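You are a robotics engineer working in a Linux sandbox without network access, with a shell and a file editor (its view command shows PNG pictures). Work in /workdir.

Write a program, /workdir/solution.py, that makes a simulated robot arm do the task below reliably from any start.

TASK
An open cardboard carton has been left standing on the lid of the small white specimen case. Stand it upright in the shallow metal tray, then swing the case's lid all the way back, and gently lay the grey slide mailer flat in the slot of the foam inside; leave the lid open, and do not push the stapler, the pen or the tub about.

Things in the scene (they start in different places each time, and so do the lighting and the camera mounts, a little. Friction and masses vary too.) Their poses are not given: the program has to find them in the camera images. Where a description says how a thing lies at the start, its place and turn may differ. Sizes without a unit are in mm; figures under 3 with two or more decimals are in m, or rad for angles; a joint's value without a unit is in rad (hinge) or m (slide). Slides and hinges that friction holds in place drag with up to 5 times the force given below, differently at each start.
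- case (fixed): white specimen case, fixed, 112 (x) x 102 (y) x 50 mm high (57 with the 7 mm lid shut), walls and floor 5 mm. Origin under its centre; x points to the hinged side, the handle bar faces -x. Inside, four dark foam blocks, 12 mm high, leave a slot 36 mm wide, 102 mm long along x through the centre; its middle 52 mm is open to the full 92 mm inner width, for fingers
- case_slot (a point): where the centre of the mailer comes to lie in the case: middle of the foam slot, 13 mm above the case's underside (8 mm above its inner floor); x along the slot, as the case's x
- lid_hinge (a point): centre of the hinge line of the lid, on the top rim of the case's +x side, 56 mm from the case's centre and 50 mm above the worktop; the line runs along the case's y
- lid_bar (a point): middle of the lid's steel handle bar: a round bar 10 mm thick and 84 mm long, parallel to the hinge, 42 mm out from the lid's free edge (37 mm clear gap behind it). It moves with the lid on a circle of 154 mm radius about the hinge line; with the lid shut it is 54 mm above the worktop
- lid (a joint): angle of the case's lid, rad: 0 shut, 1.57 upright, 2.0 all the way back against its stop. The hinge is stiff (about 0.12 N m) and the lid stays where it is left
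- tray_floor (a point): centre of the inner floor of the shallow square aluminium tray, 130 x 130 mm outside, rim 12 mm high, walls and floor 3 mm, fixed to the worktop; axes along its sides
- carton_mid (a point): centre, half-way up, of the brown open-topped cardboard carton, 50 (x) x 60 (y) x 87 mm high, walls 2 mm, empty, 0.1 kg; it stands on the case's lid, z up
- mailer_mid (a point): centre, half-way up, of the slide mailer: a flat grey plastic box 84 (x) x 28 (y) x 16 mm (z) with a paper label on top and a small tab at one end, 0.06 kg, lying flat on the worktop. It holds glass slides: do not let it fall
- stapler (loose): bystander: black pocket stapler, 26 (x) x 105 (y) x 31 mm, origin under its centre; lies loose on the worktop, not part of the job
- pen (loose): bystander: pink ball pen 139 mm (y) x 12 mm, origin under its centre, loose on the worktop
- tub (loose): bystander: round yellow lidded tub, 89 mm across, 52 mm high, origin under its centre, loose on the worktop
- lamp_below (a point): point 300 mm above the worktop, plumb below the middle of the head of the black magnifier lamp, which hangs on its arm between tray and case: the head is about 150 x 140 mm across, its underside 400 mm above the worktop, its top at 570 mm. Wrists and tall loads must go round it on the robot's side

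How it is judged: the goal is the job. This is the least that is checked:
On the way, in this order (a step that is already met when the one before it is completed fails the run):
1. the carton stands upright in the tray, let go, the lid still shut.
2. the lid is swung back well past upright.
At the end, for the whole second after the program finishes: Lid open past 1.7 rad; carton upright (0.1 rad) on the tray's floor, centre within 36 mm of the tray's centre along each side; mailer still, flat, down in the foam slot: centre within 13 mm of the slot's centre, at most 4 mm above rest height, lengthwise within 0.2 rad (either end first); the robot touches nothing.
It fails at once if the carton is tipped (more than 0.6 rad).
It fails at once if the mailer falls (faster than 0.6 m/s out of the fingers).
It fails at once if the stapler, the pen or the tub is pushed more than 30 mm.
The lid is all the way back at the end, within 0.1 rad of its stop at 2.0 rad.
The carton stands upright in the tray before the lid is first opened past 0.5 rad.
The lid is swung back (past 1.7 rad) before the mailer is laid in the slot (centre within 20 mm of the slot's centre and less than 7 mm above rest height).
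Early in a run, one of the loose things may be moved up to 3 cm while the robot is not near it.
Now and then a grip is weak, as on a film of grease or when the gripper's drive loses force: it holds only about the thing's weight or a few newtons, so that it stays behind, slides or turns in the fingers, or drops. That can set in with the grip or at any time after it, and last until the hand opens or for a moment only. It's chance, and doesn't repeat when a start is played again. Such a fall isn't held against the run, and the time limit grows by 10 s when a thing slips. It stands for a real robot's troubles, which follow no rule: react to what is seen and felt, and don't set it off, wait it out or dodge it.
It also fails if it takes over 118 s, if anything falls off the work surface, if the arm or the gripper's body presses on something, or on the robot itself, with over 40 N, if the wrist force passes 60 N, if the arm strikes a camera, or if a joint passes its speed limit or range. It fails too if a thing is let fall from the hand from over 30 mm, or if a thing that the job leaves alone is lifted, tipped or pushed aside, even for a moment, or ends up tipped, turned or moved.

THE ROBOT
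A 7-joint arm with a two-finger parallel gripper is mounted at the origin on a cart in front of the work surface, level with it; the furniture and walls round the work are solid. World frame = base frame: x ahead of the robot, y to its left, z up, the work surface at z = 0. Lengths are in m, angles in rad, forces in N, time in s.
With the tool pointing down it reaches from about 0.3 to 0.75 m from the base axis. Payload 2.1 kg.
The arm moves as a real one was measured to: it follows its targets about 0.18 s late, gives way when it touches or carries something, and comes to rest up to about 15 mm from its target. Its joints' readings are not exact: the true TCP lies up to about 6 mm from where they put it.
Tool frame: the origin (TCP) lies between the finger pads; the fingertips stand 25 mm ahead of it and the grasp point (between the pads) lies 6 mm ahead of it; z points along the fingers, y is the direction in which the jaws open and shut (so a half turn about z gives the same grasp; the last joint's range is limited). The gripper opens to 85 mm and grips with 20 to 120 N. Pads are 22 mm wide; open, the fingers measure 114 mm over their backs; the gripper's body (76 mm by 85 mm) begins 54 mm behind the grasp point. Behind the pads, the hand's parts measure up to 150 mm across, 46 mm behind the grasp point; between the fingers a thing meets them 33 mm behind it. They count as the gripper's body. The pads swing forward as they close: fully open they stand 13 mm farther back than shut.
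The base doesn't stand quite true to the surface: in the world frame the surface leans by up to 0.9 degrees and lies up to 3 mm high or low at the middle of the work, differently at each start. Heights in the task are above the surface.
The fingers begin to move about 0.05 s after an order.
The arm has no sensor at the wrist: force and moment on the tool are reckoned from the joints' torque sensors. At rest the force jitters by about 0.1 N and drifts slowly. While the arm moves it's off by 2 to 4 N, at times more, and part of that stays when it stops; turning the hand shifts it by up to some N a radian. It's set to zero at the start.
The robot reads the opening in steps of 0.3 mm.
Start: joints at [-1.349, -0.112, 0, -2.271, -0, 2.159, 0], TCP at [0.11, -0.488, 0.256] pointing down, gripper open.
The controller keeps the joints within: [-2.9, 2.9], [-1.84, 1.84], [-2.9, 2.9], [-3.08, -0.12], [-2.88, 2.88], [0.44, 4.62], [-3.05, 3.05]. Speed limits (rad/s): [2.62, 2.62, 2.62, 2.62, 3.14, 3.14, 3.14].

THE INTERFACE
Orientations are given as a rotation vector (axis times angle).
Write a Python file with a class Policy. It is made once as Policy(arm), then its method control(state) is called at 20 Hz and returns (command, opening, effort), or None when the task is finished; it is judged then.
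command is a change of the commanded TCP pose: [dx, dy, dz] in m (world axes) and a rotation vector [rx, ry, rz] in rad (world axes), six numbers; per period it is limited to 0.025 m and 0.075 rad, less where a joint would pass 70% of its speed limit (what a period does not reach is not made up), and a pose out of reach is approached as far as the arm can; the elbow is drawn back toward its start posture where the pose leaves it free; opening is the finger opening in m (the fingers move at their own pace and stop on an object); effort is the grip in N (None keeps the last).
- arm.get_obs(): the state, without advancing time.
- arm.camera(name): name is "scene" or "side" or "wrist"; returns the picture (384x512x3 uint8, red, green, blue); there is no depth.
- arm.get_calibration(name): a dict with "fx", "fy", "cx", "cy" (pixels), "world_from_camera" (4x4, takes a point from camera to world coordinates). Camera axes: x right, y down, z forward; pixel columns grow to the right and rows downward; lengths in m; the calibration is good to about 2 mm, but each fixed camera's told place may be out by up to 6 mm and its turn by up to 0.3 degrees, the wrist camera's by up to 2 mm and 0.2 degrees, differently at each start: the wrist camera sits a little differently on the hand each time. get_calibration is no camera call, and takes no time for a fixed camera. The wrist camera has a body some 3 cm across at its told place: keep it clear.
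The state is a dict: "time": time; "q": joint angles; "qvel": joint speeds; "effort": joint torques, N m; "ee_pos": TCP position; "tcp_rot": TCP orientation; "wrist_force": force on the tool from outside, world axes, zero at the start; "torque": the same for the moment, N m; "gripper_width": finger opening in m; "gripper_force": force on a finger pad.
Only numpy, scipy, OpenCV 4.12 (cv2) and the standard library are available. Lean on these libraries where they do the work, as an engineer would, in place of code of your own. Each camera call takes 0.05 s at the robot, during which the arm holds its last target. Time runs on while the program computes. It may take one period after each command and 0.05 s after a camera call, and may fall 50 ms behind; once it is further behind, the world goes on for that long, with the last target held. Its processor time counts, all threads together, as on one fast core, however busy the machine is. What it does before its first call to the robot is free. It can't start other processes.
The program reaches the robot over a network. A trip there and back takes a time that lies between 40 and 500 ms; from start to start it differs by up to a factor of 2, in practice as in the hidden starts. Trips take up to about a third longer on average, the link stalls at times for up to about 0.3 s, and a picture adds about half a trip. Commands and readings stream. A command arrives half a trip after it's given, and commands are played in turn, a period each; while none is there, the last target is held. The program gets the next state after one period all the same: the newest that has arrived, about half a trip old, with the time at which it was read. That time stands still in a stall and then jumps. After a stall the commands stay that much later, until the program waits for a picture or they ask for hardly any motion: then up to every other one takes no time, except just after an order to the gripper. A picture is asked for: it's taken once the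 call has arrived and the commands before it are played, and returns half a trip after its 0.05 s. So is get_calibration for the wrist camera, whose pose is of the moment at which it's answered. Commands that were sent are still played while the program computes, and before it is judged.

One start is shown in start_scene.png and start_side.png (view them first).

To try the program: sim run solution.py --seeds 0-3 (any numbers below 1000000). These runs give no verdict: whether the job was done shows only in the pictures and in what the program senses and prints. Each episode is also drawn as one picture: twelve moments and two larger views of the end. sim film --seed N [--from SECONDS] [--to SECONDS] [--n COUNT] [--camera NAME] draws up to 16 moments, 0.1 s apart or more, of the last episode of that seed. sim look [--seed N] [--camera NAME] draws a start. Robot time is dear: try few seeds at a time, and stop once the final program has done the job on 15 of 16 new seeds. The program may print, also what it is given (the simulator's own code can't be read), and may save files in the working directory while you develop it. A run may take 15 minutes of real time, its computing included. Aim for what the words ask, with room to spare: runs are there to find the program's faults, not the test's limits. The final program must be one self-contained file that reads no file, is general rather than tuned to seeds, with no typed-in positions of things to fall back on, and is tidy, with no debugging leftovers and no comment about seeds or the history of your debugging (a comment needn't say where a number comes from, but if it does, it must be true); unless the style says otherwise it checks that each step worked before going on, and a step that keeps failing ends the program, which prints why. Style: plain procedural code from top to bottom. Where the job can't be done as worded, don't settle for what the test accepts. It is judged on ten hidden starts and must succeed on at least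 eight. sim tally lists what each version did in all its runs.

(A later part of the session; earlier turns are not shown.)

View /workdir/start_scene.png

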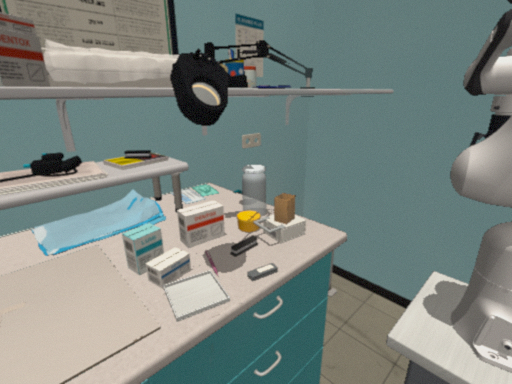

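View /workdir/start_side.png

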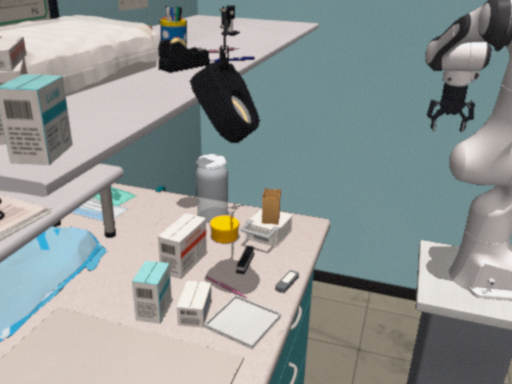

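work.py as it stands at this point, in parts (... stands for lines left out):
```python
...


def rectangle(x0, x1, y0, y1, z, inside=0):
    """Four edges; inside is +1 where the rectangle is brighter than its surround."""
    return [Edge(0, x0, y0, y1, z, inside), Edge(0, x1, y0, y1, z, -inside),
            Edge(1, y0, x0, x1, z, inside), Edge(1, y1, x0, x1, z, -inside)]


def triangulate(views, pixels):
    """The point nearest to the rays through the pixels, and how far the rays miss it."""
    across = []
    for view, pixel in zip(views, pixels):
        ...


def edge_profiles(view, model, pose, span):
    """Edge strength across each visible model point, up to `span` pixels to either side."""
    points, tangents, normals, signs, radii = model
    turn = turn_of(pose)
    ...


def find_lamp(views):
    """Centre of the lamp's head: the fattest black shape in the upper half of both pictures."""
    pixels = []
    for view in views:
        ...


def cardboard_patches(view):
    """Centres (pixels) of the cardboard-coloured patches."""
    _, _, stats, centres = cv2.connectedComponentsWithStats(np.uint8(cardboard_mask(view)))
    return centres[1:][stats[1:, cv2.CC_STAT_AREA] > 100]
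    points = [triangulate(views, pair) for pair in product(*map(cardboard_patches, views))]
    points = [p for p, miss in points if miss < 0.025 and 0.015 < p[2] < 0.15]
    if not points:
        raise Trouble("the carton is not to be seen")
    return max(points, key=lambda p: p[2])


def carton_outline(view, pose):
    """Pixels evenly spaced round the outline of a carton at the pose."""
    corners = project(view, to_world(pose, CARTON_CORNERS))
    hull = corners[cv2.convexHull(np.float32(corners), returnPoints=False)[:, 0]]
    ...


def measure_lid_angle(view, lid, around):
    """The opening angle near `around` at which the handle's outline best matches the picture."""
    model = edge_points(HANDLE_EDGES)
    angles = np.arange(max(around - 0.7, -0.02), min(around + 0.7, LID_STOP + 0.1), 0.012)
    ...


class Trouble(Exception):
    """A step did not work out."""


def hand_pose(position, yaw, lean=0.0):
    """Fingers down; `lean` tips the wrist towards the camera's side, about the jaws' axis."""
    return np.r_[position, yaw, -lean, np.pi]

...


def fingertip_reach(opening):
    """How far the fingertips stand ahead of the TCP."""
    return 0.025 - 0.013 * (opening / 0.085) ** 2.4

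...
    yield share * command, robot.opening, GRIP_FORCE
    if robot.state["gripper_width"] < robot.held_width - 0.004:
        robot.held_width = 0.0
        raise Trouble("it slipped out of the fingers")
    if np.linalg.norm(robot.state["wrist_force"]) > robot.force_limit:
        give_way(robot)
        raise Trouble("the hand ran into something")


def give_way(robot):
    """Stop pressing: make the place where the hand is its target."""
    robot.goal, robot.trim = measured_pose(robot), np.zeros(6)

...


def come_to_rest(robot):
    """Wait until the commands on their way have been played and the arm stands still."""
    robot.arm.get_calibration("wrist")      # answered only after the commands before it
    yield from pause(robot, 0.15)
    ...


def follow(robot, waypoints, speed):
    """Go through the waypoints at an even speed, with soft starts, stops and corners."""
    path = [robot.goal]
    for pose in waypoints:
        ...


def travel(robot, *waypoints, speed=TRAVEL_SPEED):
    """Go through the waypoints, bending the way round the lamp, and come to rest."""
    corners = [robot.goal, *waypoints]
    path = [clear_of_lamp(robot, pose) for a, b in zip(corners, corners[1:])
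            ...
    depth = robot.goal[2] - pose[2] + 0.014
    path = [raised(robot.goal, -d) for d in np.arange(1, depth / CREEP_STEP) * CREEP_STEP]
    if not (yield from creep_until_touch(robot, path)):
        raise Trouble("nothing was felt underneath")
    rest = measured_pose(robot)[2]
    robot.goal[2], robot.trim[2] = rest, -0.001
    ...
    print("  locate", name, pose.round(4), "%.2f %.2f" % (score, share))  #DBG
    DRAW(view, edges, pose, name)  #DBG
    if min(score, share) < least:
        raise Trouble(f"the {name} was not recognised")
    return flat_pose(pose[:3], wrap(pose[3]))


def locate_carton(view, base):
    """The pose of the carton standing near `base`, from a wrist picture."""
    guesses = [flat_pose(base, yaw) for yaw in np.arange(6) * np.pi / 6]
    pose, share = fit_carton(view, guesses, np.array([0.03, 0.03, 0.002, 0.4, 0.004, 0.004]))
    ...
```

```bash
cd /workdir; cat > work.py <<'E'
"""Stand the carton in the tray, swing the case's lid back and lay the slide mailer in the slot.

The two fixed cameras give rough places. The wrist camera then measures each thing just before it
is handled, again in the hand, and once more afterwards to check the result. Lengths are in m.
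"""
from collections import deque, namedtuple
from itertools import product
from types import SimpleNamespace

import cv2
import numpy as np
from scipy import ndimage
from scipy.optimize import least_squares
from scipy.spatial.transform import Rotation

cv2.setNumThreads(1)

# ---------------------------------------------------------------- the things

CARTON_SIZE = np.array([0.050, 0.060, 0.087])
MAILER_SIZE = np.array([0.084, 0.028, 0.016])
CASE_SIZE = np.array([0.112, 0.102, 0.050])
HINGE = np.array([0.056, 0.0, 0.050])       # in the case's frame
BAR = np.array([-0.154, 0.0, 0.004])        # in the lid's frame, whose origin is HINGE
BAR_WIDTH = 0.010
LID_TOP = 0.057
LID_STOP = 2.0                              # rad
CASE_FLOOR, TRAY_FLOOR = 0.005, 0.003
LAMP_RADIUS = 0.088                         # of a sphere round the lamp's head

# A straight edge at height z, lying at coordinate `at` on `axis` (0: x, 1: y) and running from
# lo to hi along the other axis.
# sign: +1 if the picture is brighter towards +axis, -1 if darker, 0 if it may be either.
# radius: the edge is the outline of a round bar about that line, on the side the sign gives.
# drop: the edge tops a dark wall this high, whose foot is the outline when the wall is in view.
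Edge = namedtuple("Edge", "axis at lo hi z sign radius drop", defaults=(0, 0.0, 0.0))


def rectangle(x0, x1, y0, y1, z, inside=0):
    """Four edges; inside is +1 where the rectangle is brighter than its surround."""
    return [Edge(0, x0, y0, y1, z, inside), Edge(0, x1, y0, y1, z, -inside),
            Edge(1, y0, x0, x1, z, inside), Edge(1, y1, x0, x1, z, -inside)]


TRAY_EDGES = rectangle(-0.063, 0.063, -0.063, 0.063, 0.008)
LABEL_EDGES = rectangle(-0.0325, 0.0165, -0.009, 0.009, 0.016, inside=+1)
MAILER_EDGES = LABEL_EDGES + rectangle(-0.042, 0.042, -0.014, 0.014, 0.015)
HANDLE_EDGES = ([Edge(0, BAR[0], -0.036, 0.036, BAR[2], radius=r) for r in (-0.005, 0.005)]
                + [Edge(1, y, -0.148, -0.117, BAR[2], radius=r)
                   for y, r in product((-0.042, 0.042), (-0.005, 0.005))])
LID_EDGES = HANDLE_EDGES + [Edge(0, -0.112, -0.032, 0.032, 0.007), Edge(0, 0.0, -0.05, 0.05, 0.007),
                            Edge(1, -0.051, -0.092, 0.0, 0.007), Edge(1, 0.051, -0.092, 0.0, 0.007)]
FOAM_EDGES = [edge for sx, sy in product((-1, 1), repeat=2) for edge in (
    Edge(0, sx * 0.026, *sorted((sy * 0.020, sy * 0.044)), 0.017, -sx, drop=0.012),
    Edge(1, sy * 0.018, *sorted((sx * 0.028, sx * 0.046)), 0.017, -sy, drop=0.012))]

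# How far a guessed pose may be out.
LEVEL_SPREAD = np.array([0.01, 0.01, 0.006, 0.1, 0.008, 0.008])
LOOSE_SPREAD = np.array([0.03, 0.03, 0.003, 0.4, 0.03, 0.03])
HELD_SPREAD = np.array([0.008, 0.008, 0.008, 0.03, 0.12, 0.12])

# ---------------------------------------------------------------- the robot

PERIOD = 0.05                               # s
LAG = 11                                    # periods from a command to its showing in the state
TRAVEL_SPEED, CARRY_SPEED, LIFT_SPEED = 0.26, 0.18, 0.08        # m/s
SWING_SPEED, DESCENT_SPEED, CREEP_SPEED = 0.08, 0.035, 0.012    # m/s
TURN_SPEED = 1.1                            # rad/s
GRIP_FORCE, TOUCH_FORCE, KNOCK_FORCE = 30.0, 3.5, 25.0          # N
STEER_GAIN = np.array([0.15, 0.15, 0.0, 0.08, 0.05, 0.05])      # per period
TRIM_LIMIT = np.array([0.018, 0.018, 0.012, 0.04, 0.04, 0.04])
WIDE_OPENING, LOOK_OPENING = 0.085, 0.062
BAR_OPENING, MAILER_OPENING, SLOT_OPENING = 0.034, 0.043, 0.037
LEAN = 0.22                                 # rad; keeps the wrist on the robot's side of the lamp
WRIST_RADIUS = 0.06                         # of spheres round the wrist's top and the forearm's end
TRIES = 4

# ---------------------------------------------------------------- geometry
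# A pose is [x, y, z, yaw, pitch, roll]. A thing's origin is under its centre. The lid's is on the
# hinge line, so that its pitch is the opening angle.


class Trouble(Exception):
    """A step did not work out."""


def wrap(angle, period=2 * np.pi):
    return (angle + period / 2) % period - period / 2


def turn_of(pose):
    return Rotation.from_euler("ZYX", pose[3:])


def frame_of(pose):
    frame = np.eye(4)
    frame[:3, :3], frame[:3, 3] = turn_of(pose).as_matrix(), pose[:3]
    return frame


def to_world(pose, points):
    return turn_of(pose).apply(points) + pose[:3]


def to_local(pose, points):
    return turn_of(pose).inv().apply(points - pose[:3])


def flat_pose(position, yaw):
    return np.r_[position, yaw, 0.0, 0.0]


def hand_pose(position, yaw, lean=0.0):
    """Fingers down; `lean` tips the wrist towards the camera's side, about the jaws' axis."""
    return np.r_[position, yaw, -lean, np.pi]


def raised(pose, height):
    return pose + [0, 0, height, 0, 0, 0]


def tilt_of(pose):
    return np.hypot(pose[4], pose[5])


def carried(pose, start, end):
    """Where `pose` comes to be if it moves rigidly with something going from `start` to `end`."""
    frame = frame_of(end) @ np.linalg.inv(frame_of(start)) @ frame_of(pose)
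    near = pose[3:] + wrap(end[3:] - start[3:])
    return np.r_[frame[:3, 3], near + wrap(Rotation.from_matrix(frame[:3, :3]).as_euler("ZYX") - near)]


def box_corners(pose, size):
    return to_world(pose, np.array(list(product((-0.5, 0.5), (-0.5, 0.5), (0, 1)))) * size)


def fingertip_reach(opening):
    """How far the fingertips stand ahead of the TCP."""
    return 0.025 - 0.013 * (max(opening, 0.0) / WIDE_OPENING) ** 2.4


# ---------------------------------------------------------------- pictures


def make_view(image, calibration):
    """A picture with its camera. `clear` marks the pixels that may be used."""
    frame = np.asarray(calibration["world_from_camera"])
    grey = cv2.cvtColor(image, cv2.COLOR_RGB2GRAY).astype(np.float32)
    return SimpleNamespace(
        image=image, shade=np.log(cv2.GaussianBlur(grey, (0, 0), 0.6) + 20),
        clear=np.ones(grey.shape, np.uint8), position=frame[:3, 3], axes=frame[:3, :3],
        focal=np.array([calibration["fx"], calibration["fy"]]),
        centre=np.array([calibration["cx"], calibration["cy"]]))


def project(view, points):
    seen = (points - view.position) @ view.axes
    return seen[..., :2] / seen[..., 2:] * view.focal + view.centre


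def ray_through(view, pixel):
    return view.axes @ np.r_[(pixel - view.centre) / view.focal, 1.0]


def triangulate(views, pixels):
    """The point nearest to the rays through the pixels, and how far the rays miss it."""
    rays = [ray_through(view, pixel) for view, pixel in zip(views, pixels)]
    across = [np.eye(3) - np.outer(ray, ray) / (ray @ ray) for ray in rays]
    a, b = np.vstack(across), np.concatenate([m @ view.position for m, view in zip(across, views)])
    point = np.linalg.lstsq(a, b, rcond=None)[0]
    return point, np.linalg.norm(a @ point - b)


def hide(view, corners):
    """Leave out the part of the picture that a convex body covers."""
    cv2.fillConvexPoly(view.clear, cv2.convexHull(np.int32(project(view, corners).round())), 0)


def sample(picture, pixels):
    return ndimage.map_coordinates(picture, [pixels[..., 1], pixels[..., 0]], order=1, output=float)


def robust(miss, scale):
    """Residuals whose squares grow only slowly beyond `scale`."""
    return np.sign(miss) * np.sqrt(np.log1p((miss / scale) ** 2))


# ---------------------------------------------------------------- things known by their edges


def plan_edges(view, plane, cell, half):
    """Edge responses (-1 to 1) across x and across y in the picture as laid on a level grid.
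    They saturate, so that a faint straight edge counts as much as a dark shadow."""
    square = np.array([[-1, -1, 0], [1, -1, 0], [1, 1, 0], [-1, 1, 0]]) * half / 2
    warp = cv2.getPerspectiveTransform(np.float32(project(view, to_world(plane, square * cell))),
                                       np.float32(square[:, :2] + half))
    size = (2 * half + 1,) * 2
    plan = cv2.warpPerspective(view.shade, warp, size, borderMode=cv2.BORDER_REPLICATE)
    clear = cv2.warpPerspective(view.clear, warp, size, flags=cv2.INTER_NEAREST)
    gx, gy = cv2.Sobel(plan, -1, 1, 0, scale=0.25), cv2.Sobel(plan, -1, 0, 1, scale=0.25)
    return [clear * a * abs(a) / (a * a + 3 * b * b + 0.06 ** 2) for a, b in ((gx, gy), (gy, gx))]


def search_level(views, edges, centre, reach, cell, yaws, anchor=0.0):
    """Best match of a level edge model whose point (anchor, 0, 0) is within `reach` of `centre`.
    Returns the pose and a score from 0 to 1."""
    edges = [e._replace(lo=e.lo - anchor, hi=e.hi - anchor) if e.axis else e._replace(at=e.at - anchor)
             for e in edges]
    height = np.mean([e.z for e in edges])
    inner = int(reach / cell)
    half = inner + 2 + int(max(max(abs(e.at + e.radius), -e.lo, e.hi) for e in edges) / cell)
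    outside = np.hypot(*np.mgrid[-inner:inner + 1, -inner:inner + 1]) > inner
    best_pose, best_score = None, -1.0
    for yaw in yaws:
        plane = raised(flat_pose(centre, yaw), height)
        score = np.zeros(outside.shape, np.float32)
        for view in views:
            responses = plan_edges(view, plane, cell, half)
            for e in edges:
                response = e.sign * responses[e.axis] if e.sign else abs(responses[e.axis])
                length = int((e.hi - e.lo) / cell) | 1
                response = cv2.blur(response, (length, 1) if e.axis else (1, length))
                response = cv2.dilate(response, np.ones((3, 1) if e.axis else (1, 3)))
                middle = np.roll([e.at + e.radius, (e.lo + e.hi) / 2], e.axis)
                col, row = half + np.int32((middle / cell).round())
                score += np.sqrt(response[row - inner:row + inner + 1, col - inner:col + inner + 1].clip(0))
        score[outside] = 0
        _, top, _, (col, row) = cv2.minMaxLoc(cv2.GaussianBlur(score, (3, 3), 0))
        if top > best_score:
            position = to_world(plane, [(col - inner) * cell - anchor, (row - inner) * cell, -height])
            best_pose, best_score = flat_pose(position, yaw), top
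    return best_pose, best_score / (len(views) * len(edges))


def edge_points(edges):
    """Points 2 mm apart on the edges, with their directions, normals, signs, radii and drops."""
    rows = []
    for e in edges:
        normal, tangent = np.eye(3)[e.axis], np.eye(3)[1 - e.axis]
        for s in np.arange(e.lo + 0.002, e.hi - 0.001, 0.002):
            point = e.at * normal + s * tangent + [0, 0, e.z]
            rows.append(np.r_[point, tangent, normal, e.sign, e.radius, e.drop])
    return np.split(np.array(rows), [3, 6, 9, 10, 11], axis=1)


def edge_profiles(view, model, pose, span):
    """Edge strength across each visible model point, up to `span` pixels to either side."""
    points, tangents, normals, signs, radii, drops = model
    to_camera = to_local(pose, view.position) - points
    sideways = np.cross(tangents, to_camera)
    sideways /= np.linalg.norm(sideways, axis=1, keepdims=True)
    sideways *= np.sign(np.sum(sideways * normals, axis=1, keepdims=True))
    wall_in_view = signs * np.sum(to_camera * normals, axis=1, keepdims=True) > 0
    points = points + radii * sideways - drops * wall_in_view * [0, 0, 1]
    pixels, ahead, aside = (project(view, to_world(pose, points + 0.001 * d)) for d in (0, tangents, sideways))
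    run = (ahead - pixels) / np.linalg.norm(ahead - pixels, axis=1, keepdims=True)
    across = run[:, ::-1] * [1, -1]
    across *= np.sign(np.sum(across * (aside - pixels), axis=1, keepdims=True))
    offsets = np.arange(-span - 0.75, span + 0.76, 0.25)
    lines = pixels[:, None] + offsets[None, :, None] * across[:, None]
    shade = np.mean([sample(view.shade, lines + k * run[:, None]) for k in (-1, 0, 1)], axis=0)
    rise = shade[:, 6:] - shade[:, :-6]
    strength = np.where(signs == 0, abs(rise), signs * rise)
    seen = sample(view.clear, lines[:, [0, -1]]).min(axis=1) > 0.99
    return points[seen], pixels[seen], across[seen], strength[seen], offsets[3:-3]


def fit_edges(view, edges, guess, spread, spans=(5, 3, 2, 1.5)):
    """Pull a pose onto the edges in the picture, looking `spans` pixels far in turn.
    Returns the pose and the share of the visible model that lies on an edge."""
    model, scaled = edge_points(edges), np.zeros(6)
    for span in spans:
        points, pixels, across, strength, offsets = edge_profiles(view, model, guess + scaled * spread, span)
        peaks = (strength == ndimage.maximum_filter1d(strength, 3, axis=1)) & (strength > 0.025)
        peaks[:, [0, -1]] = False
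        merit = peaks * strength / (abs(strength) + 0.1) * np.exp(-(offsets / span) ** 2)
        found = merit.max(axis=1) > 0
        if found.sum() < 15:
            return guess, 0.0
        targets = pixels + offsets[merit.argmax(axis=1), None] * across

        def misses(trial):
            placed = project(view, to_world(guess + trial * spread, points))
            return np.sum((placed - targets) * across, axis=1)[found]

        scaled = least_squares(lambda trial: np.r_[robust(misses(trial), span / 4), 2 * trial],
                               scaled, max_nfev=15, ftol=1e-4).x
    return guess + scaled * spread, np.sum(abs(misses(scaled)) < 0.8) / len(found)


def locate(view, edges, name, centre, reach, cell, yaws, anchor=0.0):
    """Search a wrist picture for a level thing and fit its pose."""
    guess, score = search_level([view], edges, centre, reach, cell, yaws, anchor)
    pose, share = fit_edges(view, edges, guess, LEVEL_SPREAD)
    print("  locate", name, pose.round(4), "%.2f %.2f" % (score, share))  #DBG
    DRAW(view, edges, pose, name)  #DBG
    if min(score, share) < 0.55:
        raise Trouble(f"the {name} was not recognised")
    return flat_pose(pose[:3], wrap(pose[3]))


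def lid_at(lid, angle):
    return np.r_[lid[:4], angle, 0.0]


def measure_lid_angle(view, lid, around):
    """The opening angle near `around` at which the handle's outline best matches the picture."""
    model = edge_points(HANDLE_EDGES)
    angles = np.arange(max(around - 0.6, 0.0), min(around + 0.6, LID_STOP + 0.1), 0.01)
    scores = []
    for angle in angles:
        strength = edge_profiles(view, model, lid_at(lid, angle), 2)[3].max(axis=1)
        scores.append(np.sum(strength / (strength + 0.1)) / len(model[0]))
    print("  lid angle %.3f %.2f, expected %.2f" % (angles[np.argmax(scores)], max(scores), around))  #DBG
    DRAW(view, HANDLE_EDGES, lid_at(lid, angles[np.argmax(scores)]), "angle")  #DBG
    if max(scores) < 0.3:
        raise Trouble("the lid's handle was not recognised")
    return angles[np.argmax(scores)]


# ---------------------------------------------------------------- things known by their colour


def find_lamp(views):
    """Centre of the lamp's head: the fattest black shape in the upper half of both pictures."""
    pixels = []
    for view in views:
        value = cv2.blur(view.image, (3, 3)).max(axis=2)
        dark = ndimage.binary_fill_holes(value < np.percentile(value, 0.5) + 30)
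        depth = cv2.distanceTransform(np.uint8(dark), cv2.DIST_L2, 5)[:len(dark) // 2]
        pixels.append(np.argwhere(depth >= 0.85 * depth.max()).mean(axis=0)[::-1])
    centre, miss = triangulate(views, pixels)
    if miss > 0.04 or not 0.43 < centre[2] < 0.55:
        raise Trouble("the lamp was not recognised")
    return centre


def cardboard_mask(view):
    hsv = cv2.cvtColor(cv2.GaussianBlur(view.image, (0, 0), 0.6), cv2.COLOR_RGB2HSV)
    mask = cv2.morphologyEx(cv2.inRange(hsv, (9, 85, 25), (19, 205, 255)), cv2.MORPH_CLOSE, np.ones((3, 3)))
    return cv2.morphologyEx(mask, cv2.MORPH_OPEN, np.ones((5, 5))) > 0


def cardboard_patches(view, least_area):
    """Centres (pixels) of the cardboard-coloured patches."""
    _, _, stats, centres = cv2.connectedComponentsWithStats(np.uint8(cardboard_mask(view)))
    return list(centres[1:][stats[1:, cv2.CC_STAT_AREA] > least_area])


def find_carton(views):
    """Roughly where the carton stands, on the lid or lower: the highest brown patch both views see."""
    points = [triangulate(views, pair) for pair in product(*(cardboard_patches(v, 100) for v in views))]
    points = [point for point, miss in points if miss < 0.025 and 0.015 < point[2] < 0.15]
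    if not points:
        raise Trouble("the carton is not to be seen")
    middle = max(points, key=lambda point: point[2])
    return np.r_[middle[:2], LID_TOP if middle[2] > (LID_TOP + CARTON_SIZE[2]) / 2 else 0.0]


def carton_outline(view, pose):
    """Pixels evenly spaced round the outline of a carton at the pose."""
    corners = project(view, box_corners(pose, CARTON_SIZE))
    hull = corners[cv2.convexHull(np.float32(corners), returnPoints=False)[:, 0]]
    hull = np.roll(hull, -np.argmin(hull @ [0.6, 0.8]), axis=0)
    hull = np.vstack([hull, hull[:1]])
    length = np.r_[0, np.cumsum(np.linalg.norm(np.diff(hull, axis=0), axis=1))]
    spots = np.linspace(0, length[-1], 100, endpoint=False)
    return np.column_stack([np.interp(spots, length, hull[:, k]) for k in (0, 1)])


def fit_carton(view, guesses, spread):
    """Fit the carton's outline to the brown patch from each guess in turn. Returns the best pose
    and the share of its visible outline that lies on the border of the patch."""
    mask = ndimage.binary_fill_holes(cardboard_mask(view))
    outward = cv2.GaussianBlur(cv2.distanceTransform(np.uint8(~mask), cv2.DIST_L2, 5)
                               - cv2.distanceTransform(np.uint8(mask), cv2.DIST_L2, 5), (0, 0), 1.0)

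    def misses(pose):
        outline = carton_outline(view, pose)
        seen = sample(view.clear, outline)
        return sample(outward, outline) * seen, seen

    fits = []
    for guess in guesses:
        scaled = np.zeros(6)
        for scale in (10.0, 1.5):
            fit = least_squares(lambda trial: np.r_[robust(misses(guess + trial * spread)[0], scale), trial],
                                scaled, max_nfev=12, ftol=1e-3)
            scaled = fit.x
        fits.append((fit.cost, guess + scaled * spread))
    pose = min(fits, key=lambda f: f[0])[1]
    miss, seen = misses(pose)
    return pose, np.sum(seen * (abs(miss) < 2)) / max(seen.sum(), 30)


def locate_carton(view, base):
    """The pose of the carton standing near `base`, from a wrist picture."""
    middle = base + [0, 0, 0.6 * CARTON_SIZE[2]]
    patches = cardboard_patches(view, 2000)
    if not patches:
        raise Trouble("the carton is not under the hand")
    ray = ray_through(view, min(patches, key=lambda pixel: np.linalg.norm(pixel - project(view, middle))))
    base = base - middle + view.position + ray * (middle[2] - view.position[2]) / ray[2]
    pose, share = fit_carton(view, [flat_pose(base, k * np.pi / 6) for k in range(6)], LOOSE_SPREAD)
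    print("  carton", pose.round(4), "%.2f" % share)  #DBG
    DRAW(view, CARTON_EDGES, pose, "carton")  #DBG
    if share < 0.6 or tilt_of(pose) > 0.3:
        raise Trouble("the carton is not seen standing upright")
    return pose


# ---------------------------------------------------------------- moving the arm
# The motions are generators that yield one command per period. `robot.goal` is where the TCP is
# wanted, and `robot.trim` is added to it to make up for the friction in the joints.


def measured_pose(robot):
    angles = Rotation.from_rotvec(robot.state["tcp_rot"]).as_euler("ZYX")
    return np.r_[robot.state["ee_pos"], robot.goal[3:] + wrap(angles - robot.goal[3:])]


def lamp_gap(robot, pose):
    """Clearance between the lamp's head and the wrist's top or the forearm's end."""
    top, crossing = to_world(pose, [[0, 0, -0.30], [0, 0, -0.255]])
    forearm = to_world(flat_pose(crossing, np.arctan2(crossing[1], crossing[0])), [-0.088, 0.07, 0])
    return np.linalg.norm([top, forearm] - robot.lamp, axis=1).min() - LAMP_RADIUS - WRIST_RADIUS


def clear_of_lamp(robot, pose, margin):
    """The pose, moved level and away from the lamp until the wrist has the margin."""
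    pose = pose.copy()
    while lamp_gap(robot, pose) < margin:
        away = (to_world(pose, [0, 0, -0.30]) - robot.lamp)[:2]
        pose[:2] += 0.003 * away / np.linalg.norm(away)
    return pose


def step(robot):
    """Send one command, then watch for a lost grip or a knock."""
    target = robot.goal + robot.trim
    command = np.r_[target[:3] - robot.sent[:3], (turn_of(target) * turn_of(robot.sent).inv()).as_rotvec()]
    share = 1 / max(1.0, np.linalg.norm(command[:3]) / 0.02, np.linalg.norm(command[3:]) / 0.07)
    robot.sent = robot.sent + share * (target - robot.sent)
    yield share * command, robot.opening, GRIP_FORCE
    if robot.held and robot.state["gripper_width"] < robot.held.width - 0.004:
        robot.held = None
        raise Trouble("it slipped out of the fingers")
    if np.linalg.norm(robot.state["wrist_force"]) > robot.force_limit:
        raise Trouble("the hand ran into something")


def give_way(robot):
    """Stop pressing: make the place where the hand is its target."""
    robot.goal, robot.trim = measured_pose(robot), np.zeros(6)


def pause(robot, seconds):
    for _ in range(round(seconds / PERIOD)):
        yield from step(robot)


def come_to_rest(robot):
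    """Wait until the commands on their way have been played and the arm stands still."""
    robot.arm.get_calibration("wrist")      # answered only after the commands before it
    yield from pause(robot, 0.15)
    for _ in range(20):
        if np.abs(robot.state["qvel"]).max() < 0.02:
            break
        yield from step(robot)


def follow(robot, waypoints, speed):
    """Go through the waypoints at an even speed, with soft starts, stops and corners."""
    path = [robot.goal]
    for pose in waypoints:
        change = pose - path[-1]
        seconds = max(np.linalg.norm(change[:3]) / speed, np.linalg.norm(change[3:]) / TURN_SPEED)
        path.extend(np.linspace(path[-1], pose, int(seconds / PERIOD) + 2)[1:])
    path = np.pad(np.array(path), ((3, 3), (0, 0)), mode="edge")
    for pose in ndimage.uniform_filter1d(path, 7, axis=0, mode="nearest")[1:]:
        robot.goal = pose
        yield from step(robot)


def travel(robot, waypoints, speed=TRAVEL_SPEED):
    """Go through the waypoints, bending the way round the lamp, and come to rest."""
    robot.goal, robot.trim = robot.goal + robot.trim, np.zeros(6)
    corners = [robot.goal, *waypoints]
    path = [pose for a, b in zip(corners, corners[1:])
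            for pose in np.linspace(a, b, int(np.linalg.norm(b[:3] - a[:3]) / 0.05) + 2)[1:]]
    path = [clear_of_lamp(robot, pose, 0.04) for pose in path[:-1]] + [clear_of_lamp(robot, path[-1], 0.025)]
    yield from follow(robot, path, speed)
    yield from come_to_rest(robot)


def descend(robot, pose, gate, tolerance, until_touch=False):
    """Go straight down to the pose from rest above it, steering out sideways error on the way
    (the joints' friction stays steady while they keep turning one way). The hand passes the
    height `gate` above the pose only once it is within the tolerance. With `until_touch` the
    last part is slow, and goes on until something is felt underneath."""
    lowest = pose[2] - 0.025 if until_touch else pose[2]
    trims = deque([robot.trim] * LAG, maxlen=LAG)
    forces = deque([robot.state["wrist_force"][2]] * 3, maxlen=3)
    free_force, waited = forces[0], 0.0
    while robot.goal[2] > lowest:
        error = pose - measured_pose(robot)
        still_to_show = robot.trim - trims[0]
        robot.trim = np.clip(robot.trim + STEER_GAIN * (error - still_to_show), -TRIM_LIMIT, TRIM_LIMIT)
        trims.append(robot.trim)
        height = robot.goal[2] - pose[2]
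        speed = CREEP_SPEED if until_touch and height < gate else DESCENT_SPEED
        if gate - 0.002 < height < gate + 0.002 and np.linalg.norm(error[:2]) > tolerance:
            speed, waited = 0.0, waited + PERIOD
            if waited > 4.0:
                raise Trouble("the hand would not line up")
        robot.goal = np.r_[pose[:2], max(robot.goal[2] - speed * PERIOD, lowest), pose[3:]]
        yield from step(robot)
        forces.append(robot.state["wrist_force"][2])
        if -error[2] > gate:
            free_force += 0.05 * (forces[-1] - free_force)
        push = np.median(forces) - free_force
        if push > (TOUCH_FORCE if until_touch and -error[2] < gate else 2 * TOUCH_FORCE):
            print("  touch %.1f" % robot.state["time"], (error * 1000).round(1), (robot.trim * 1000).round(1), "waited %.2f push %.1f" % (waited, push))  #DBG
            if not until_touch:
                raise Trouble("the fingers came down on something")
            return
    if until_touch:
        raise Trouble("nothing was felt underneath")
    yield from come_to_rest(robot)
    shortfall = measured_pose(robot)[2] - pose[2]
    print("  descend %.1f" % robot.state["time"], ((pose - measured_pose(robot)) * 1000).round(1), (robot.trim * 1000).round(1), "waited %.2f" % waited)  #DBG
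    if shortfall > 0.0015:
        robot.trim = raised(robot.trim, -min(shortfall, 0.006))
        yield from pause(robot, 0.3)


def set_down(robot, place, gate, tolerance, slack, opening):
    """Lower what is held to where the hand is at `place`, and let go if it stands within `slack`
    of that height."""
    yield from descend(robot, place, gate, tolerance, until_touch=True)
    rest = measured_pose(robot)[2]
    if rest > place[2] + slack:
        raise Trouble(f"it came down on something {1000 * (rest - place[2]):.0f} mm too high")
    robot.goal = np.r_[place[:2], rest - 0.001, place[3:]]
    yield from pause(robot, 0.1)
    yield from release(robot, opening)


def grip(robot, width, thing):
    """Close the fingers on a thing `width` across, and note how it lies in the hand."""
    robot.opening = 0.0
    yield from pause(robot, 0.1)
    yield from come_to_rest(robot)
    for _ in range(20):
        before = robot.state
        yield from pause(robot, 0.1)
        closing = before["gripper_width"] - robot.state["gripper_width"]
        if robot.state["time"] > before["time"] + PERIOD and closing < 0.0005:
            break
    found = robot.state["gripper_width"]
    print("  grip %.1f" % robot.state["time"], found, robot.state["gripper_force"])  #DBG
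    if abs(found - width) > 0.004:
        raise Trouble(f"the fingers closed to {1000 * found:.0f} mm instead of {1000 * width:.0f}")
    robot.held = SimpleNamespace(width=found, thing=thing, hand=measured_pose(robot))


def release(robot, opening):
    robot.held, robot.opening = None, opening
    for _ in range(40):
        yield from step(robot)
        if abs(robot.state["gripper_width"] - opening) < 0.004:
            break


def back_off(robot, opening):
    """After trouble: stop, open the fingers unless they hold something, and rise clear."""
    robot.force_limit = np.inf
    give_way(robot)
    yield from pause(robot, 0.3)
    if not robot.held:
        yield from release(robot, opening)
    yield from follow(robot, [raised(robot.goal, 0.03)], LIFT_SPEED)
    yield from travel(robot, [raised(robot.goal, 0.02)], LIFT_SPEED)
    robot.force_limit = KNOCK_FORCE


def keep_trying(robot, name, attempt, job):
    """Run `attempt` until it gets through, backing off after each failure."""
    for count in range(1, TRIES + 1):
        try:
            if count > 1:
                yield from back_off(robot, job.safe_opening)
            return (yield from attempt(robot, job))
        except Trouble as trouble:
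            print(f"{robot.state['time']:.0f} s, {name}, try {count}: {trouble}")
    give_way(robot)
    yield from pause(robot, 0.2)
    raise Trouble(f"{name} failed {TRIES} times")


def look_fixed(robot):
    return [make_view(robot.arm.camera(name), robot.arm.get_calibration(name)) for name in ("scene", "side")]


def look_wrist(robot):
    """A wrist picture with the fingers left out; the arm must be at rest."""
    image = robot.arm.camera("wrist")
    robot.state = robot.arm.get_obs()
    hand = measured_pose(robot)
    view = make_view(image, dict(robot.wrist_camera, world_from_camera=frame_of(hand) @ robot.camera_mount))
    gap, tip = robot.state["gripper_width"] / 2, fingertip_reach(robot.state["gripper_width"])
    pad = list(product((-0.012, 0.012), (gap - 0.001, gap + 0.010), (tip, tip - 0.04)))
    link = [(x, y, z) for x in (-0.018, 0.018)
            for y, z in ((gap + 0.02, tip - 0.04), (gap, tip - 0.04), (0.075, -0.05), (0.008, -0.065))]
    for part, side in product((pad, link), (-1, 1)):
        hide(view, to_world(hand, np.array(part) * [1, side, 1]))
    return view


def look_at_held(robot, name, fit):
    """Measure how the held thing lies in the hand, and keep that in `robot.held`.
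    Returns the picture and how far the thing has slid and turned since it was last seen."""
    view = look_wrist(robot)
    hand = measured_pose(robot)
    expected = carried(robot.held.thing, robot.held.hand, hand)
    fits = []
    for swing in (0.0, 0.2, -0.2, 0.45, -0.45):
        fits.append(fit(view, carried(expected, hand, hand + [0, 0, 0, 0, swing, 0])))
        if fits[-1][1] > 0.85:
            break
    pose, share = max(fits, key=lambda f: f[1])
    print("  held", (pose - expected).round(4), "%.2f" % share, len(fits))  #DBG
    DRAW(view, CARTON_EDGES if name == "carton" else MAILER_EDGES, pose, "held")  #DBG
    if share < 0.5:
        print(f"The {name} is not seen where it should be in the hand.")
        return view, np.inf, np.inf
    robot.held.thing, robot.held.hand = pose, hand
    return view, abs(pose[2] - expected[2]), tilt_of(pose - expected)


def lift_and_check(robot, name, fit, height, opening):
    """Lift what has just been gripped; if it has not come along squarely, put it back."""
    grasp = robot.held.hand
    yield from follow(robot, [raised(robot.goal, height)], LIFT_SPEED)
    yield from come_to_rest(robot)
    _, slid, turned = look_at_held(robot, name, fit)
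    if slid > 0.007 or turned > 0.15:
        yield from descend(robot, grasp, height, 0.01, until_touch=True)
        give_way(robot)
        yield from release(robot, opening)
        raise Trouble(f"the {name} shifted in the fingers")


def hand_for(robot, place):
    """The hand's pose that brings the held thing to `place`."""
    return carried(robot.held.hand, robot.held.thing, place)


# ---------------------------------------------------------------- the job


def survey(robot, job):
    """Find the lamp, the carton and the tray in the fixed cameras."""
    for _ in range(TRIES):
        views = look_fixed(robot)
        try:
            robot.lamp = find_lamp(views)
            job.carton_base = job.case_middle = find_carton(views)
            job.tray, score = search_level(views, TRAY_EDGES, np.r_[robot.lamp[:2], 0.0], 0.35, 0.004,
                                           np.arange(0, np.pi / 2, 0.09))
            print("  survey", robot.lamp, job.carton_base, job.tray, "%.2f" % score)  #DBG
            if score < 0.6:
                raise Trouble("the tray was not recognised")
            return
        except Trouble as trouble:
            print(f"survey: {trouble}")
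    raise Trouble(f"the survey failed {TRIES} times")


def fit_held_carton(view, guess):
    return fit_carton(view, [guess], HELD_SPREAD)


def look_at_carton(robot, base):
    robot.opening = WIDE_OPENING
    above = hand_pose(base + [0, 0, 0.155], 0.0, LEAN)
    yield from travel(robot, [np.r_[robot.goal[:2], max(robot.goal[2], above[2]), robot.goal[3:]], above])
    return locate_carton(look_wrist(robot), base)


def stands_in_tray(carton, tray):
    return np.abs(to_local(tray, carton[:3])[:2]).max() < 0.028 and tilt_of(carton) < 0.08


def move_carton(robot, job):
    job.safe_opening = WIDE_OPENING
    if not robot.held:
        base = find_carton(look_fixed(robot)) if job.carton_base is None else job.carton_base
        job.carton_base = None
        carton = yield from look_at_carton(robot, base)
        if stands_in_tray(carton, job.tray):
            return
        yaw = wrap(carton[3], np.pi / 2)
        width = CARTON_SIZE[1] if abs(wrap(yaw - carton[3], np.pi)) < 0.1 else CARTON_SIZE[0]
        grasp = hand_pose(to_world(carton, [0, 0, CARTON_SIZE[2] - 0.014]), yaw, LEAN)
        yield from travel(robot, [raised(grasp, 0.06)])
        yield from descend(robot, grasp, 0.034, 0.006)
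        yield from grip(robot, width, carton)
        yield from lift_and_check(robot, "carton", fit_held_carton, 0.025, WIDE_OPENING)

    # Carry it over the handle and the loose things, with the wrist leaning towards the robot.
    yaw = robot.held.thing[3] - robot.held.hand[3]
    place = hand_for(robot, flat_pose(job.tray[:3] + [0, 0, TRAY_FLOOR], yaw))
    waypoints = [raised(place, 0.04)]
    if np.linalg.norm(place[:2] - robot.goal[:2]) > 0.1:
        high = max(robot.goal[2], place[2] + LID_TOP + 0.015)
        waypoints = [np.r_[robot.goal[:2], high, robot.goal[3:]],
                     np.r_[0.3 * robot.goal[:2] + 0.7 * place[:2], high, place[3:]]] + waypoints
    yield from travel(robot, waypoints, CARRY_SPEED)

    view, _, _ = look_at_held(robot, "carton", fit_held_carton)
    hide(view, box_corners(robot.held.thing, CARTON_SIZE + 0.003))
    tray, score = search_level([view], TRAY_EDGES, job.tray[:3], 0.03, 0.002, job.tray[3] + np.arange(-3, 4) * 0.04)
    print("  tray", tray - job.tray, "%.2f" % score)  #DBG
    DRAW(view, TRAY_EDGES, tray, "tray")  #DBG
    if score > 0.55:
        job.tray = tray
    stand = flat_pose(job.tray[:3] + [0, 0, TRAY_FLOOR], yaw)
    place = hand_for(robot, stand)
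    yield from travel(robot, [raised(place, 0.035)], LIFT_SPEED)
    yield from set_down(robot, place, 0.016, 0.008, 0.014, WIDE_OPENING)
    yield from follow(robot, [raised(robot.goal, 0.045)], LIFT_SPEED)
    carton = yield from look_at_carton(robot, stand[:3])
    if not stands_in_tray(carton, job.tray):
        job.carton_base = carton[:3]
        raise Trouble("the carton does not stand on the tray's floor")


def find_lid(robot, job):
    job.safe_opening = robot.opening = WIDE_OPENING
    centre = np.r_[job.case_middle[:2], HINGE[2]]
    above = hand_pose(centre + [0, 0, 0.12], 0.0, LEAN)
    yield from travel(robot, [above])
    job.lid = locate(look_wrist(robot), LID_EDGES, "lid", centre, 0.06, 0.002,
                     np.arange(0, 2 * np.pi, 0.06), anchor=-HINGE[0])


def bar_grasp(lid, angle):
    """The hand's pose on the handle bar, with the camera and the wrist on the robot's side."""
    hand = hand_pose(to_world(lid_at(lid, angle), BAR), wrap(lid[3] + np.pi / 2, np.pi), LEAN)
    return np.r_[to_world(hand, [0, 0, -0.009]), hand[3:]]


def angle_in_hand(robot, lid):
    """The lid's angle if its bar is between the pads."""
    x, _, z = to_local(lid, to_world(measured_pose(robot), [0, 0, 0.009]))
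    return np.arctan2(z, -x) - np.arctan2(BAR[2], -BAR[0])


def look_at_lid(robot, job):
    yield from travel(robot, [raised(bar_grasp(job.lid, job.lid_angle), 0.06)], LIFT_SPEED)
    job.lid_angle = measure_lid_angle(look_wrist(robot), job.lid, job.lid_angle)
    job.lid_seen = True


def swing_to_stop(robot, job):
    """Take the held bar round the hinge, slowly at the end, until the stop is felt."""
    angle, speed = job.lid_angle, 0.0
    forces = deque([robot.state["wrist_force"]] * 3, maxlen=3)
    free_force, tangent = forces[0], turn_of(lid_at(job.lid, LID_STOP)).apply([0, 0, 1])
    while angle < LID_STOP + 0.3:
        wanted = SWING_SPEED if angle < LID_STOP - 0.1 else 2 * CREEP_SPEED
        speed += np.clip(wanted - speed, -0.015, 0.01)
        angle += speed * PERIOD / -BAR[0]
        robot.goal, robot.trim = bar_grasp(job.lid, angle), 0.9 * robot.trim
        yield from step(robot)
        job.lid_angle = angle_in_hand(robot, job.lid)
        forces.append(robot.state["wrist_force"])
        if job.lid_angle < LID_STOP - 0.1:
            free_force = free_force + 0.2 * (forces[-1] - free_force)
        elif (free_force - np.median(forces, axis=0)) @ tangent > 1.5 * TOUCH_FORCE:
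            break
    print("  swing %.1f %.3f %.3f" % (robot.state["time"], angle, job.lid_angle))  #DBG


def open_lid(robot, job):
    job.safe_opening = robot.opening = BAR_OPENING
    if not job.lid_seen:
        yield from look_at_lid(robot, job)
    if job.lid_angle < LID_STOP - 0.05:
        job.lid_seen = False
        grasp = bar_grasp(job.lid, job.lid_angle)
        yield from travel(robot, [raised(grasp, 0.05)])
        yield from descend(robot, grasp, 0.024, 0.005)
        try:
            yield from grip(robot, BAR_WIDTH, job.lid)
            yield from swing_to_stop(robot, job)
        finally:
            robot.held = None               # the lid stays where it is left, so it can be let go
        give_way(robot)
        yield from pause(robot, 0.2)
        yield from release(robot, BAR_OPENING)
        yield from look_at_lid(robot, job)
    if job.lid_angle < LID_STOP - 0.05:
        raise Trouble(f"the lid stands at {job.lid_angle:.2f} rad")


def measure_case(view, guess):
    case, share = fit_edges(view, FOAM_EDGES, guess, LEVEL_SPREAD * [1, 1, 0.5, 0.3, 1, 1], (12, 6, 3, 2, 1.5))
    print("  case", (case - guess).round(4), "%.2f" % share)  #DBG
    DRAW(view, FOAM_EDGES, case, "case")  #DBG
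    return flat_pose(case[:3], case[3]), share


def find_slot(robot, job):
    job.safe_opening = robot.opening = LOOK_OPENING
    guess = flat_pose(to_world(job.lid, -HINGE), job.lid[3])
    above = hand_pose(guess[:3] + [0, 0, 0.12], guess[3])
    yield from travel(robot, [np.r_[above[:2], max(robot.goal[2], above[2]), above[3:]], above])
    job.case, share = measure_case(look_wrist(robot), guess)
    if share < 0.6:
        raise Trouble("the foam was not recognised")


def find_mailer(robot, job):
    """Roughly where the mailer lies on the worktop, leaving out places already looked at in vain."""
    views = look_fixed(robot)
    for view in views:
        hide(view, box_corners(job.case, CASE_SIZE))
        for pose in job.false_mailers:
            hide(view, box_corners(pose, MAILER_SIZE))
    centre = np.r_[(job.case[:2] + job.tray[:2]) / 2, 0.0]
    pose, score = search_level(views, MAILER_EDGES, centre, 0.22, 0.003, np.arange(0, 2 * np.pi, 0.15))
    print("  mailer", pose, "%.2f" % score)  #DBG
    return pose


def over_case(job, position):
    return np.all(np.abs(to_local(job.case, position)[:2]) < CASE_SIZE[:2] / 2)


def hand_yaw_for(job, mailer):
    """Along the mailer, with the camera away from the lid and the last joint well within range."""
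    if over_case(job, mailer[:3]):
        middle = job.case[3]
    else:
        middle = np.arctan2(mailer[1], mailer[0]) - 1.1
    return middle + wrap(mailer[3] - middle, np.pi)


def look_at_mailer(robot, job, guess):
    robot.opening = LOOK_OPENING
    above = hand_pose(guess[:3] + [0, 0, 0.115], hand_yaw_for(job, guess))
    yield from travel(robot, [np.r_[robot.goal[:2], max(robot.goal[2], above[2]), robot.goal[3:]], above])
    view = look_wrist(robot)
    mailer = locate(view, MAILER_EDGES, "mailer", guess[:3], 0.06, 0.0015, np.arange(0, 2 * np.pi, 0.09))
    if over_case(job, mailer[:3]):
        mailer = fit_edges(view, MAILER_EDGES, mailer, HELD_SPREAD)[0]
    return mailer


def lies_in_slot(mailer, case):
    x, y, z = to_local(case, mailer[:3])
    print("  in slot?", np.round([x, y, z, wrap(mailer[3] - case[3], np.pi), tilt_of(mailer)], 4))  #DBG
    return (np.hypot(x, y) < 0.011 and z < CASE_FLOOR + 0.005
            and abs(wrap(mailer[3] - case[3], np.pi)) < 0.15 and tilt_of(mailer) < 0.15)


def fit_held_mailer(view, guess):
    return fit_edges(view, MAILER_EDGES, guess, HELD_SPREAD, (10, 5, 3, 2, 1.5))


def move_mailer(robot, job):
    if not robot.held:
        guess = find_mailer(robot, job) if job.mailer is None else job.mailer
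        try:
            mailer = yield from look_at_mailer(robot, job, guess)
        except Trouble:
            if job.mailer is None:
                job.false_mailers.append(guess)
            job.mailer = None
            raise
        if lies_in_slot(mailer, job.case):
            return
        job.mailer = mailer
        inside = over_case(job, mailer[:3])
        job.safe_opening = robot.opening = SLOT_OPENING if inside else MAILER_OPENING
        grasp = hand_pose(mailer[:3] + [0, 0, 0.004 + fingertip_reach(MAILER_SIZE[1])], hand_yaw_for(job, mailer))
        headroom = max(h for h in (0.03, 0.04, 0.055) if h == 0.03 or lamp_gap(robot, raised(grasp, h)) > 0.015)
        yield from follow(robot, [clear_of_lamp(robot, raised(grasp, 0.06), 0.025), raised(grasp, headroom)], CARRY_SPEED)
        yield from come_to_rest(robot)
        yield from descend(robot, grasp, 0.018, 0.003)
        yield from grip(robot, MAILER_SIZE[1], mailer)
        yield from lift_and_check(robot, "mailer", fit_held_mailer, 0.028, robot.opening)

    # Carry it over the loose things and the case's wall, with the camera away from the lid.
    job.safe_opening = SLOT_OPENING
    turn = wrap(robot.held.thing[3] - robot.held.hand[3] + np.pi / 2) > 0
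    slot = flat_pose(job.case[:3] + [0, 0, CASE_FLOOR], job.case[3] + (0.0 if turn and abs(wrap(robot.held.thing[3] - robot.held.hand[3])) < np.pi / 2 else np.pi))
    place = hand_for(robot, slot)
    try:
        yield from travel(robot, [np.r_[robot.goal[:2], place[2] + 0.065, robot.goal[3:]], raised(place, 0.065)], CARRY_SPEED)
        view, _, _ = look_at_held(robot, "mailer", fit_held_mailer)
        hide(view, box_corners(robot.held.thing, MAILER_SIZE + [0.008, 0.003, 0.001]))  #DBG
        measure_case(view, job.case)  #DBG
        place = hand_for(robot, slot)
        yield from travel(robot, [raised(place, 0.06)], LIFT_SPEED)
        yield from set_down(robot, place, 0.018, 0.002, 0.006, SLOT_OPENING)
    finally:
        # Should it have fallen, it lies below where the hand is now.
        below = np.r_[robot.state["ee_pos"][:2], 0.0]
        job.mailer = flat_pose(below + [0, 0, 0.01 * over_case(job, below)], measured_pose(robot)[3])
    yield from follow(robot, [raised(robot.goal, 0.05)], LIFT_SPEED)
    job.mailer = yield from look_at_mailer(robot, job, slot)
    if not lies_in_slot(job.mailer, job.case):
        raise Trouble("the mailer does not lie in the slot")


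def do_job(robot):
    yaw, pitch, roll = Rotation.from_rotvec(robot.state["tcp_rot"]).as_euler("ZYX")
    robot.goal = robot.sent = np.r_[robot.state["ee_pos"], yaw, pitch, roll % (2 * np.pi)]
    robot.wrist_camera = robot.arm.get_calibration("wrist")
    robot.camera_mount = np.linalg.inv(frame_of(robot.goal)) @ robot.wrist_camera["world_from_camera"]
    job = SimpleNamespace(lid_angle=0.0, lid_seen=True, mailer=None, false_mailers=[])
    try:
        survey(robot, job)
        yield from keep_trying(robot, "moving the carton", move_carton, job)
        yield from keep_trying(robot, "finding the lid", find_lid, job)
        yield from keep_trying(robot, "opening the lid", open_lid, job)
        yield from keep_trying(robot, "finding the slot", find_slot, job)
        yield from keep_trying(robot, "moving the mailer", move_mailer, job)
        print(f"Done after {robot.state['time']:.0f} s.")
    except Trouble as trouble:
        print(f"Stopped: {trouble}.")


class Policy:
    def __init__(self, arm):
        self.robot = SimpleNamespace(arm=arm, trim=np.zeros(6), opening=WIDE_OPENING, held=None,
                                     force_limit=KNOCK_FORCE)
        self.commands = do_job(self.robot)

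    def control(self, state):
        self.robot.state = state
        return next(self.commands, None)
E
python3 - <<'E'
s=open('/workdir/work.py').read()
a=s.index("    turn = wrap(robot.held.thing[3]"); b=s.index("    place = hand_for(robot, slot)\n    try")
s=s[:a]+'''    half_turns = round((robot.held.thing[3] - robot.held.hand[3]) / np.pi)
    slot = flat_pose(job.case[:3] + [0, 0, CASE_FLOOR], job.case[3] + half_turns * np.pi)
'''+s[b:]
s=s.replace("near = pose[3:] + wrap(end[3:] - start[3:])","near = pose[3:] + end[3:] - start[3:]")
open('/workdir/work.py','w').write(s)
E
sed -i 's/^REC = /CARTON_EDGES = rectangle(-0.025, 0.025, -0.030, 0.030, 0.087) + rectangle(-0.025, 0.025, -0.030, 0.030, 0.0)\nREC = /' devtail.py
cat work.py devtail.py > dev.py; time sim run dev.py --seeds 1-3
```

```text
seed 1: ran (65.1 s, 1.27 s of it while the program computed)
  peaks (forces smoothed over 0.04 s; joint_speed as a share of its limit): {'wrist_N': 17.36, 'joint_speed': 0.42}
  printed:
      survey [0.6278 0.2654 0.4904] [ 0.4945 -0.0462  0.057 ] [0.5305 0.3981 0.     0.18   0.     0.    ] 0.86
      carton [ 0.507  -0.0589  0.0589  2.1334  0.0011  0.0121] 1.00
      descend 9.6 [-1.8 -0.1 -1.  -0.1 -4.  -6.9] [  8.   -0.7   0.   13.4 -13.    6.2] waited 0.00
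      grip 10.3 0.04965000000000001 32.519100308418274
      held [-0.     -0.001  -0.0006  0.0127 -0.0028 -0.0094] 0.94 1
      held [-0.0005 -0.0001  0.0002  0.0026 -0.0005  0.0066] 0.92 1
      tray [ 0.0066 -0.0029  0.      0.      0.      0.    ] 0.65
      touch 20.1 [-0.9 -0.7 -0.8  9.1  1.5  0.1] [ 5.   6.8  0.  -9.2 -6.2 12.3] waited 0.00 push 3.8
      carton [ 0.5402  0.3967  0.0043  1.5624 -0.0067  0.0051] 1.00
      locate lid [ 0.5059 -0.1205  0.0511  4.6875  0.0105 -0.0038] 0.85 0.93
      descend 30.1 [ 0.1  0.5 -1.5 -3.1 -3.1  4.8] [  7.7   0.3   0.  -14.8  -6.4   2.1] waited 0.00
      grip 31.0 0.008937 35.84038496017456
      swing 36.7 2.207 1.998
      lid angle 2.018 0.72, expected 2.00
      case [-0.0018  0.0002  0.0064 -0.0031 -0.0072 -0.0008] 0.99
      mailer [0.5493 0.0774 0.     1.65   0.     0.    ] 0.76
      locate mailer [ 0.5589  0.0739 -0.0024  1.6147  0.0037  0.0011] 0.92 0.89
      in slot? [-0.1397  0.0495 -0.0099  0.0719  0.    ]
      descend 49.6 [-0.1  0.1 -2.3 -2.1 -0.9  3.5] [  8.6   0.2   0.  -10.9  -9.5   7. ] waited 0.05
      grip 50.5 0.027142000000000003 31.470458507537842
      held [0.0005 0.0023 0.0029 0.011  0.0027 0.0048] 0.83 5
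      held [ 0.0001 -0.0003 -0.0004  0.0018  0.006  -0.0025] 0.80 5
      case [-0.0001  0.0007  0.0013  0.0022 -0.0054 -0.0013] 1.00
      touch 60.3 [ 1.8 -0.3  6.4  1.1 -0.9 -2.4] [ 8.  -1.2  0.  13.  14.8 10.3] waited 0.00 push 3.6
      locate mailer [ 0.5092 -0.0649  0.0069  1.5421  0.0004  0.0007] 0.90 0.82
      in slot? [ 0.0014  0.0023  0.0038 -0.0134  0.1249]
    Done after 63 s.
    id 66881 min lamp gap 0.026
seed 2: ran (92.29 s, 1.11 s of it while the program computed)
  peaks (forces smoothed over 0.04 s; joint_speed as a share of its limit): {'wrist_N': 22.28, 'joint_speed': 0.43}
  printed:
      survey [0.6426 0.2596 0.487 ] [0.5173 0.0406 0.057 ] [0.5242 0.3694 0.     0.09   0.     0.    ] 0.80
      carton [ 0.5164  0.0506  0.0562  1.9282  0.0008 -0.0165] 1.00
      descend 10.4 [-1.1 -0.9 -2.2 -0.8 -1.8 -5.1] [ -0.4   0.4   0.   13.8 -11.4   7.2] waited 0.00
      grip 11.6 0.04965000000000001 32.26898431777954
      held [-0.0014  0.001  -0.0003  0.0046 -0.0001 -0.0016] 0.92 1
      held [ 0.     -0.0001 -0.0001 -0.0007  0.0005 -0.0012] 0.92 1
      tray [ 0.0027 -0.0078  0.      0.      0.      0.    ] 0.66
      touch 21.6 [-2.  -1.9 -2.5  7.6  3.4 -1.4] [ 5.8  6.3  0.  -1.6 -5.6 11.4] waited 0.00 push 4.0
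      carton [ 0.5321  0.3653  0.0044  1.5708 -0.0154 -0.0072] 1.00
      locate lid [ 0.5273 -0.0159  0.0465  4.8395  0.0301  0.0059] 0.93 0.95
      descend 32.7 [ 3.1  0.6 -1.7  1.3 -2.1  1.6] [  4.3   2.    0.  -20.5  -7.4   7.1] waited 0.00
      grip 33.8 0.008937 36.343921422958374
      swing 39.9 2.277 2.019
      lid angle 2.029 0.65, expected 2.02
      case [ 0.0002 -0.0007  0.0095 -0.0057 -0.0089  0.0014] 1.00
      mailer [0.5304 0.2235 0.     4.95   0.     0.    ] 0.64
      locate mailer [ 0.5366  0.2173 -0.0017  4.9686 -0.0024 -0.0027] 0.89 0.96
      in slot? [-0.1751  0.0378 -0.0077  0.1348  0.    ]
      descend 55.4 [-0.4  0.5 -2.1 -1.5  3.9  2.7] [ 8.7  1.4  0.  25.6 -8.   7.3] waited 0.70
      grip 56.5 0.027142000000000003 30.748492777347565
      held [-0.0012  0.0084  0.0113  0.0342  0.1714  0.0462] 0.52 5
      touch 61.9 [1.1 0.2 0.  1.1 3.1 4.9] [-0.4  0.8 -2.1 13.6  8.5  4.3] waited 0.00 push 3.9
    64 s, moving the mailer, try 1: the mailer shifted in the fingers
      locate mailer [ 0.5415  0.2196 -0.0017  4.9706 -0.0031 -0.0027] 0.94 0.93
      in slot? [-0.1767  0.0429 -0.0076  0.1368  0.    ]
      descend 73.2 [ 0.2 -0.2 -2.1  2.9  5.4  3.9] [ 7.3  4.3  0.  11.  13.3  3.7] waited 0.90
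      grip 74.3 0.027142000000000003 30.760226100683212
      held [ 0.0019  0.001   0.0017  0.0007  0.0037 -0.0209] 0.97 1
      held [ 0.0001  0.0002  0.0003 -0.005   0.0028  0.0067] 0.87 1
      case [-0.0004  0.0008  0.0005  0.0011 -0.0031 -0.0007] 1.00
      touch 87.2 [-0.9 -0.2  7.5  0.2 -2.6 -1. ] [ 8.3  0.5  0.  12.6 12.5  9.4] waited 2.05 push 4.5
      locate mailer [ 0.5232  0.0411  0.0078  4.8328 -0.0025 -0.0009] 0.93 0.81
      in slot? [-0.0014  0.0018  0.0016 -0.002   0.1021]
    Done after 91 s.
    id 64493 min lamp gap 0.021
seed 3: ran (71.32 s, 0.93 s of it while the program computed)
  peaks (forces smoothed over 0.04 s; joint_speed as a share of its limit): {'wrist_N': 19.28, 'joint_speed': 0.42}
  printed:
      survey [0.6291 0.2718 0.4933] [ 0.6082 -0.0855  0.057 ] [0.5211 0.3918 0.     0.     0.     0.    ] 0.93
      carton [ 0.6181 -0.0906  0.0543  2.8336  0.0251 -0.0037] 0.99
      descend 10.0 [-2.6  0.3 -1.2  0.8 -3.8 -2.2] [  8.6  -3.2   0.   -8.5 -10.9  -9.3] waited 0.05
      grip 10.8 0.05958 33.35678458213806
      held [-0.0007  0.0017  0.0013  0.0007  0.0055 -0.0032] 1.00 1
      held [ 0.0001 -0.0002 -0.0003  0.0006  0.001   0.0035] 1.00 1
      tray [-0.0003  0.004   0.      0.08    0.      0.    ] 0.59
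      touch 21.3 [-1.1 -1.1  0.5  6.   1.1  0.4] [  4.7   6.9   0.  -17.4  -6.4  13.1] waited 0.00 push 3.7
      carton [ 0.5238  0.3978  0.0013 -0.0194 -0.0262  0.0098] 1.00
      locate lid [ 0.6256 -0.1467  0.0477  4.6928  0.0141  0.0162] 0.84 0.83
      descend 33.1 [-0.1  0.5 -1.8 -0.5 -3.9  3.6] [ 8.8 -1.6  0.  -8.7 -8.2 -4.7] waited 0.15
      grip 34.1 0.008937 35.567593574523926
      swing 40.0 2.262 2.002
      lid angle 2.012 0.54, expected 2.00
      case [ 0.0017  0.0016  0.0084 -0.0059 -0.0083  0.0036] 0.96
      mailer [0.5401 0.1684 0.     4.8    0.     0.    ] 0.84
      locate mailer [ 0.5471  0.17   -0.      4.829  -0.0012 -0.0011] 0.90 0.93
      in slot? [-0.257  -0.0879 -0.0061  0.1421  0.    ]
      descend 53.9 [-0.1 -0.  -2.2 -2.  -3.7  4.2] [  8.9   0.6   0.    1.4 -13.2   8.7] waited 0.05
      grip 54.8 0.027142000000000003 30.012966860085726
      held [ 0.0021 -0.0005 -0.003  -0.0009 -0.0105 -0.0283] 0.97 1
      held [ 0.0002 -0.0002 -0.0004  0.0002 -0.004   0.0139] 0.94 1
      case [-0.0005  0.0016  0.0012 -0.0015 -0.0029 -0.0013] 1.00
      touch 66.3 [-2.  -0.2  8.7  1.9 -4.8 -1.3] [ 1.5 -1.9  0.  22.6  7.2 12. ] waited 0.55 push 3.5
      locate mailer [ 0.6324 -0.0896  0.0017  4.6914 -0.0001  0.0005] 0.90 0.95
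      in slot? [ 0.0007  0.0045 -0.005   0.0034  0.0325]
    Done after 70 s.
    id 65943 min lamp gap 0.020
seed 1 drawn, picture: /workdir/pics/film_43_1.png
seed 2 drawn, picture: /workdir/pics/film_43_2.png
seed 3 drawn, picture: /workdir/pics/film_43_3.png
3 run

real	4m21.516s
user	0m0.089s
sys	0m0.024s
```

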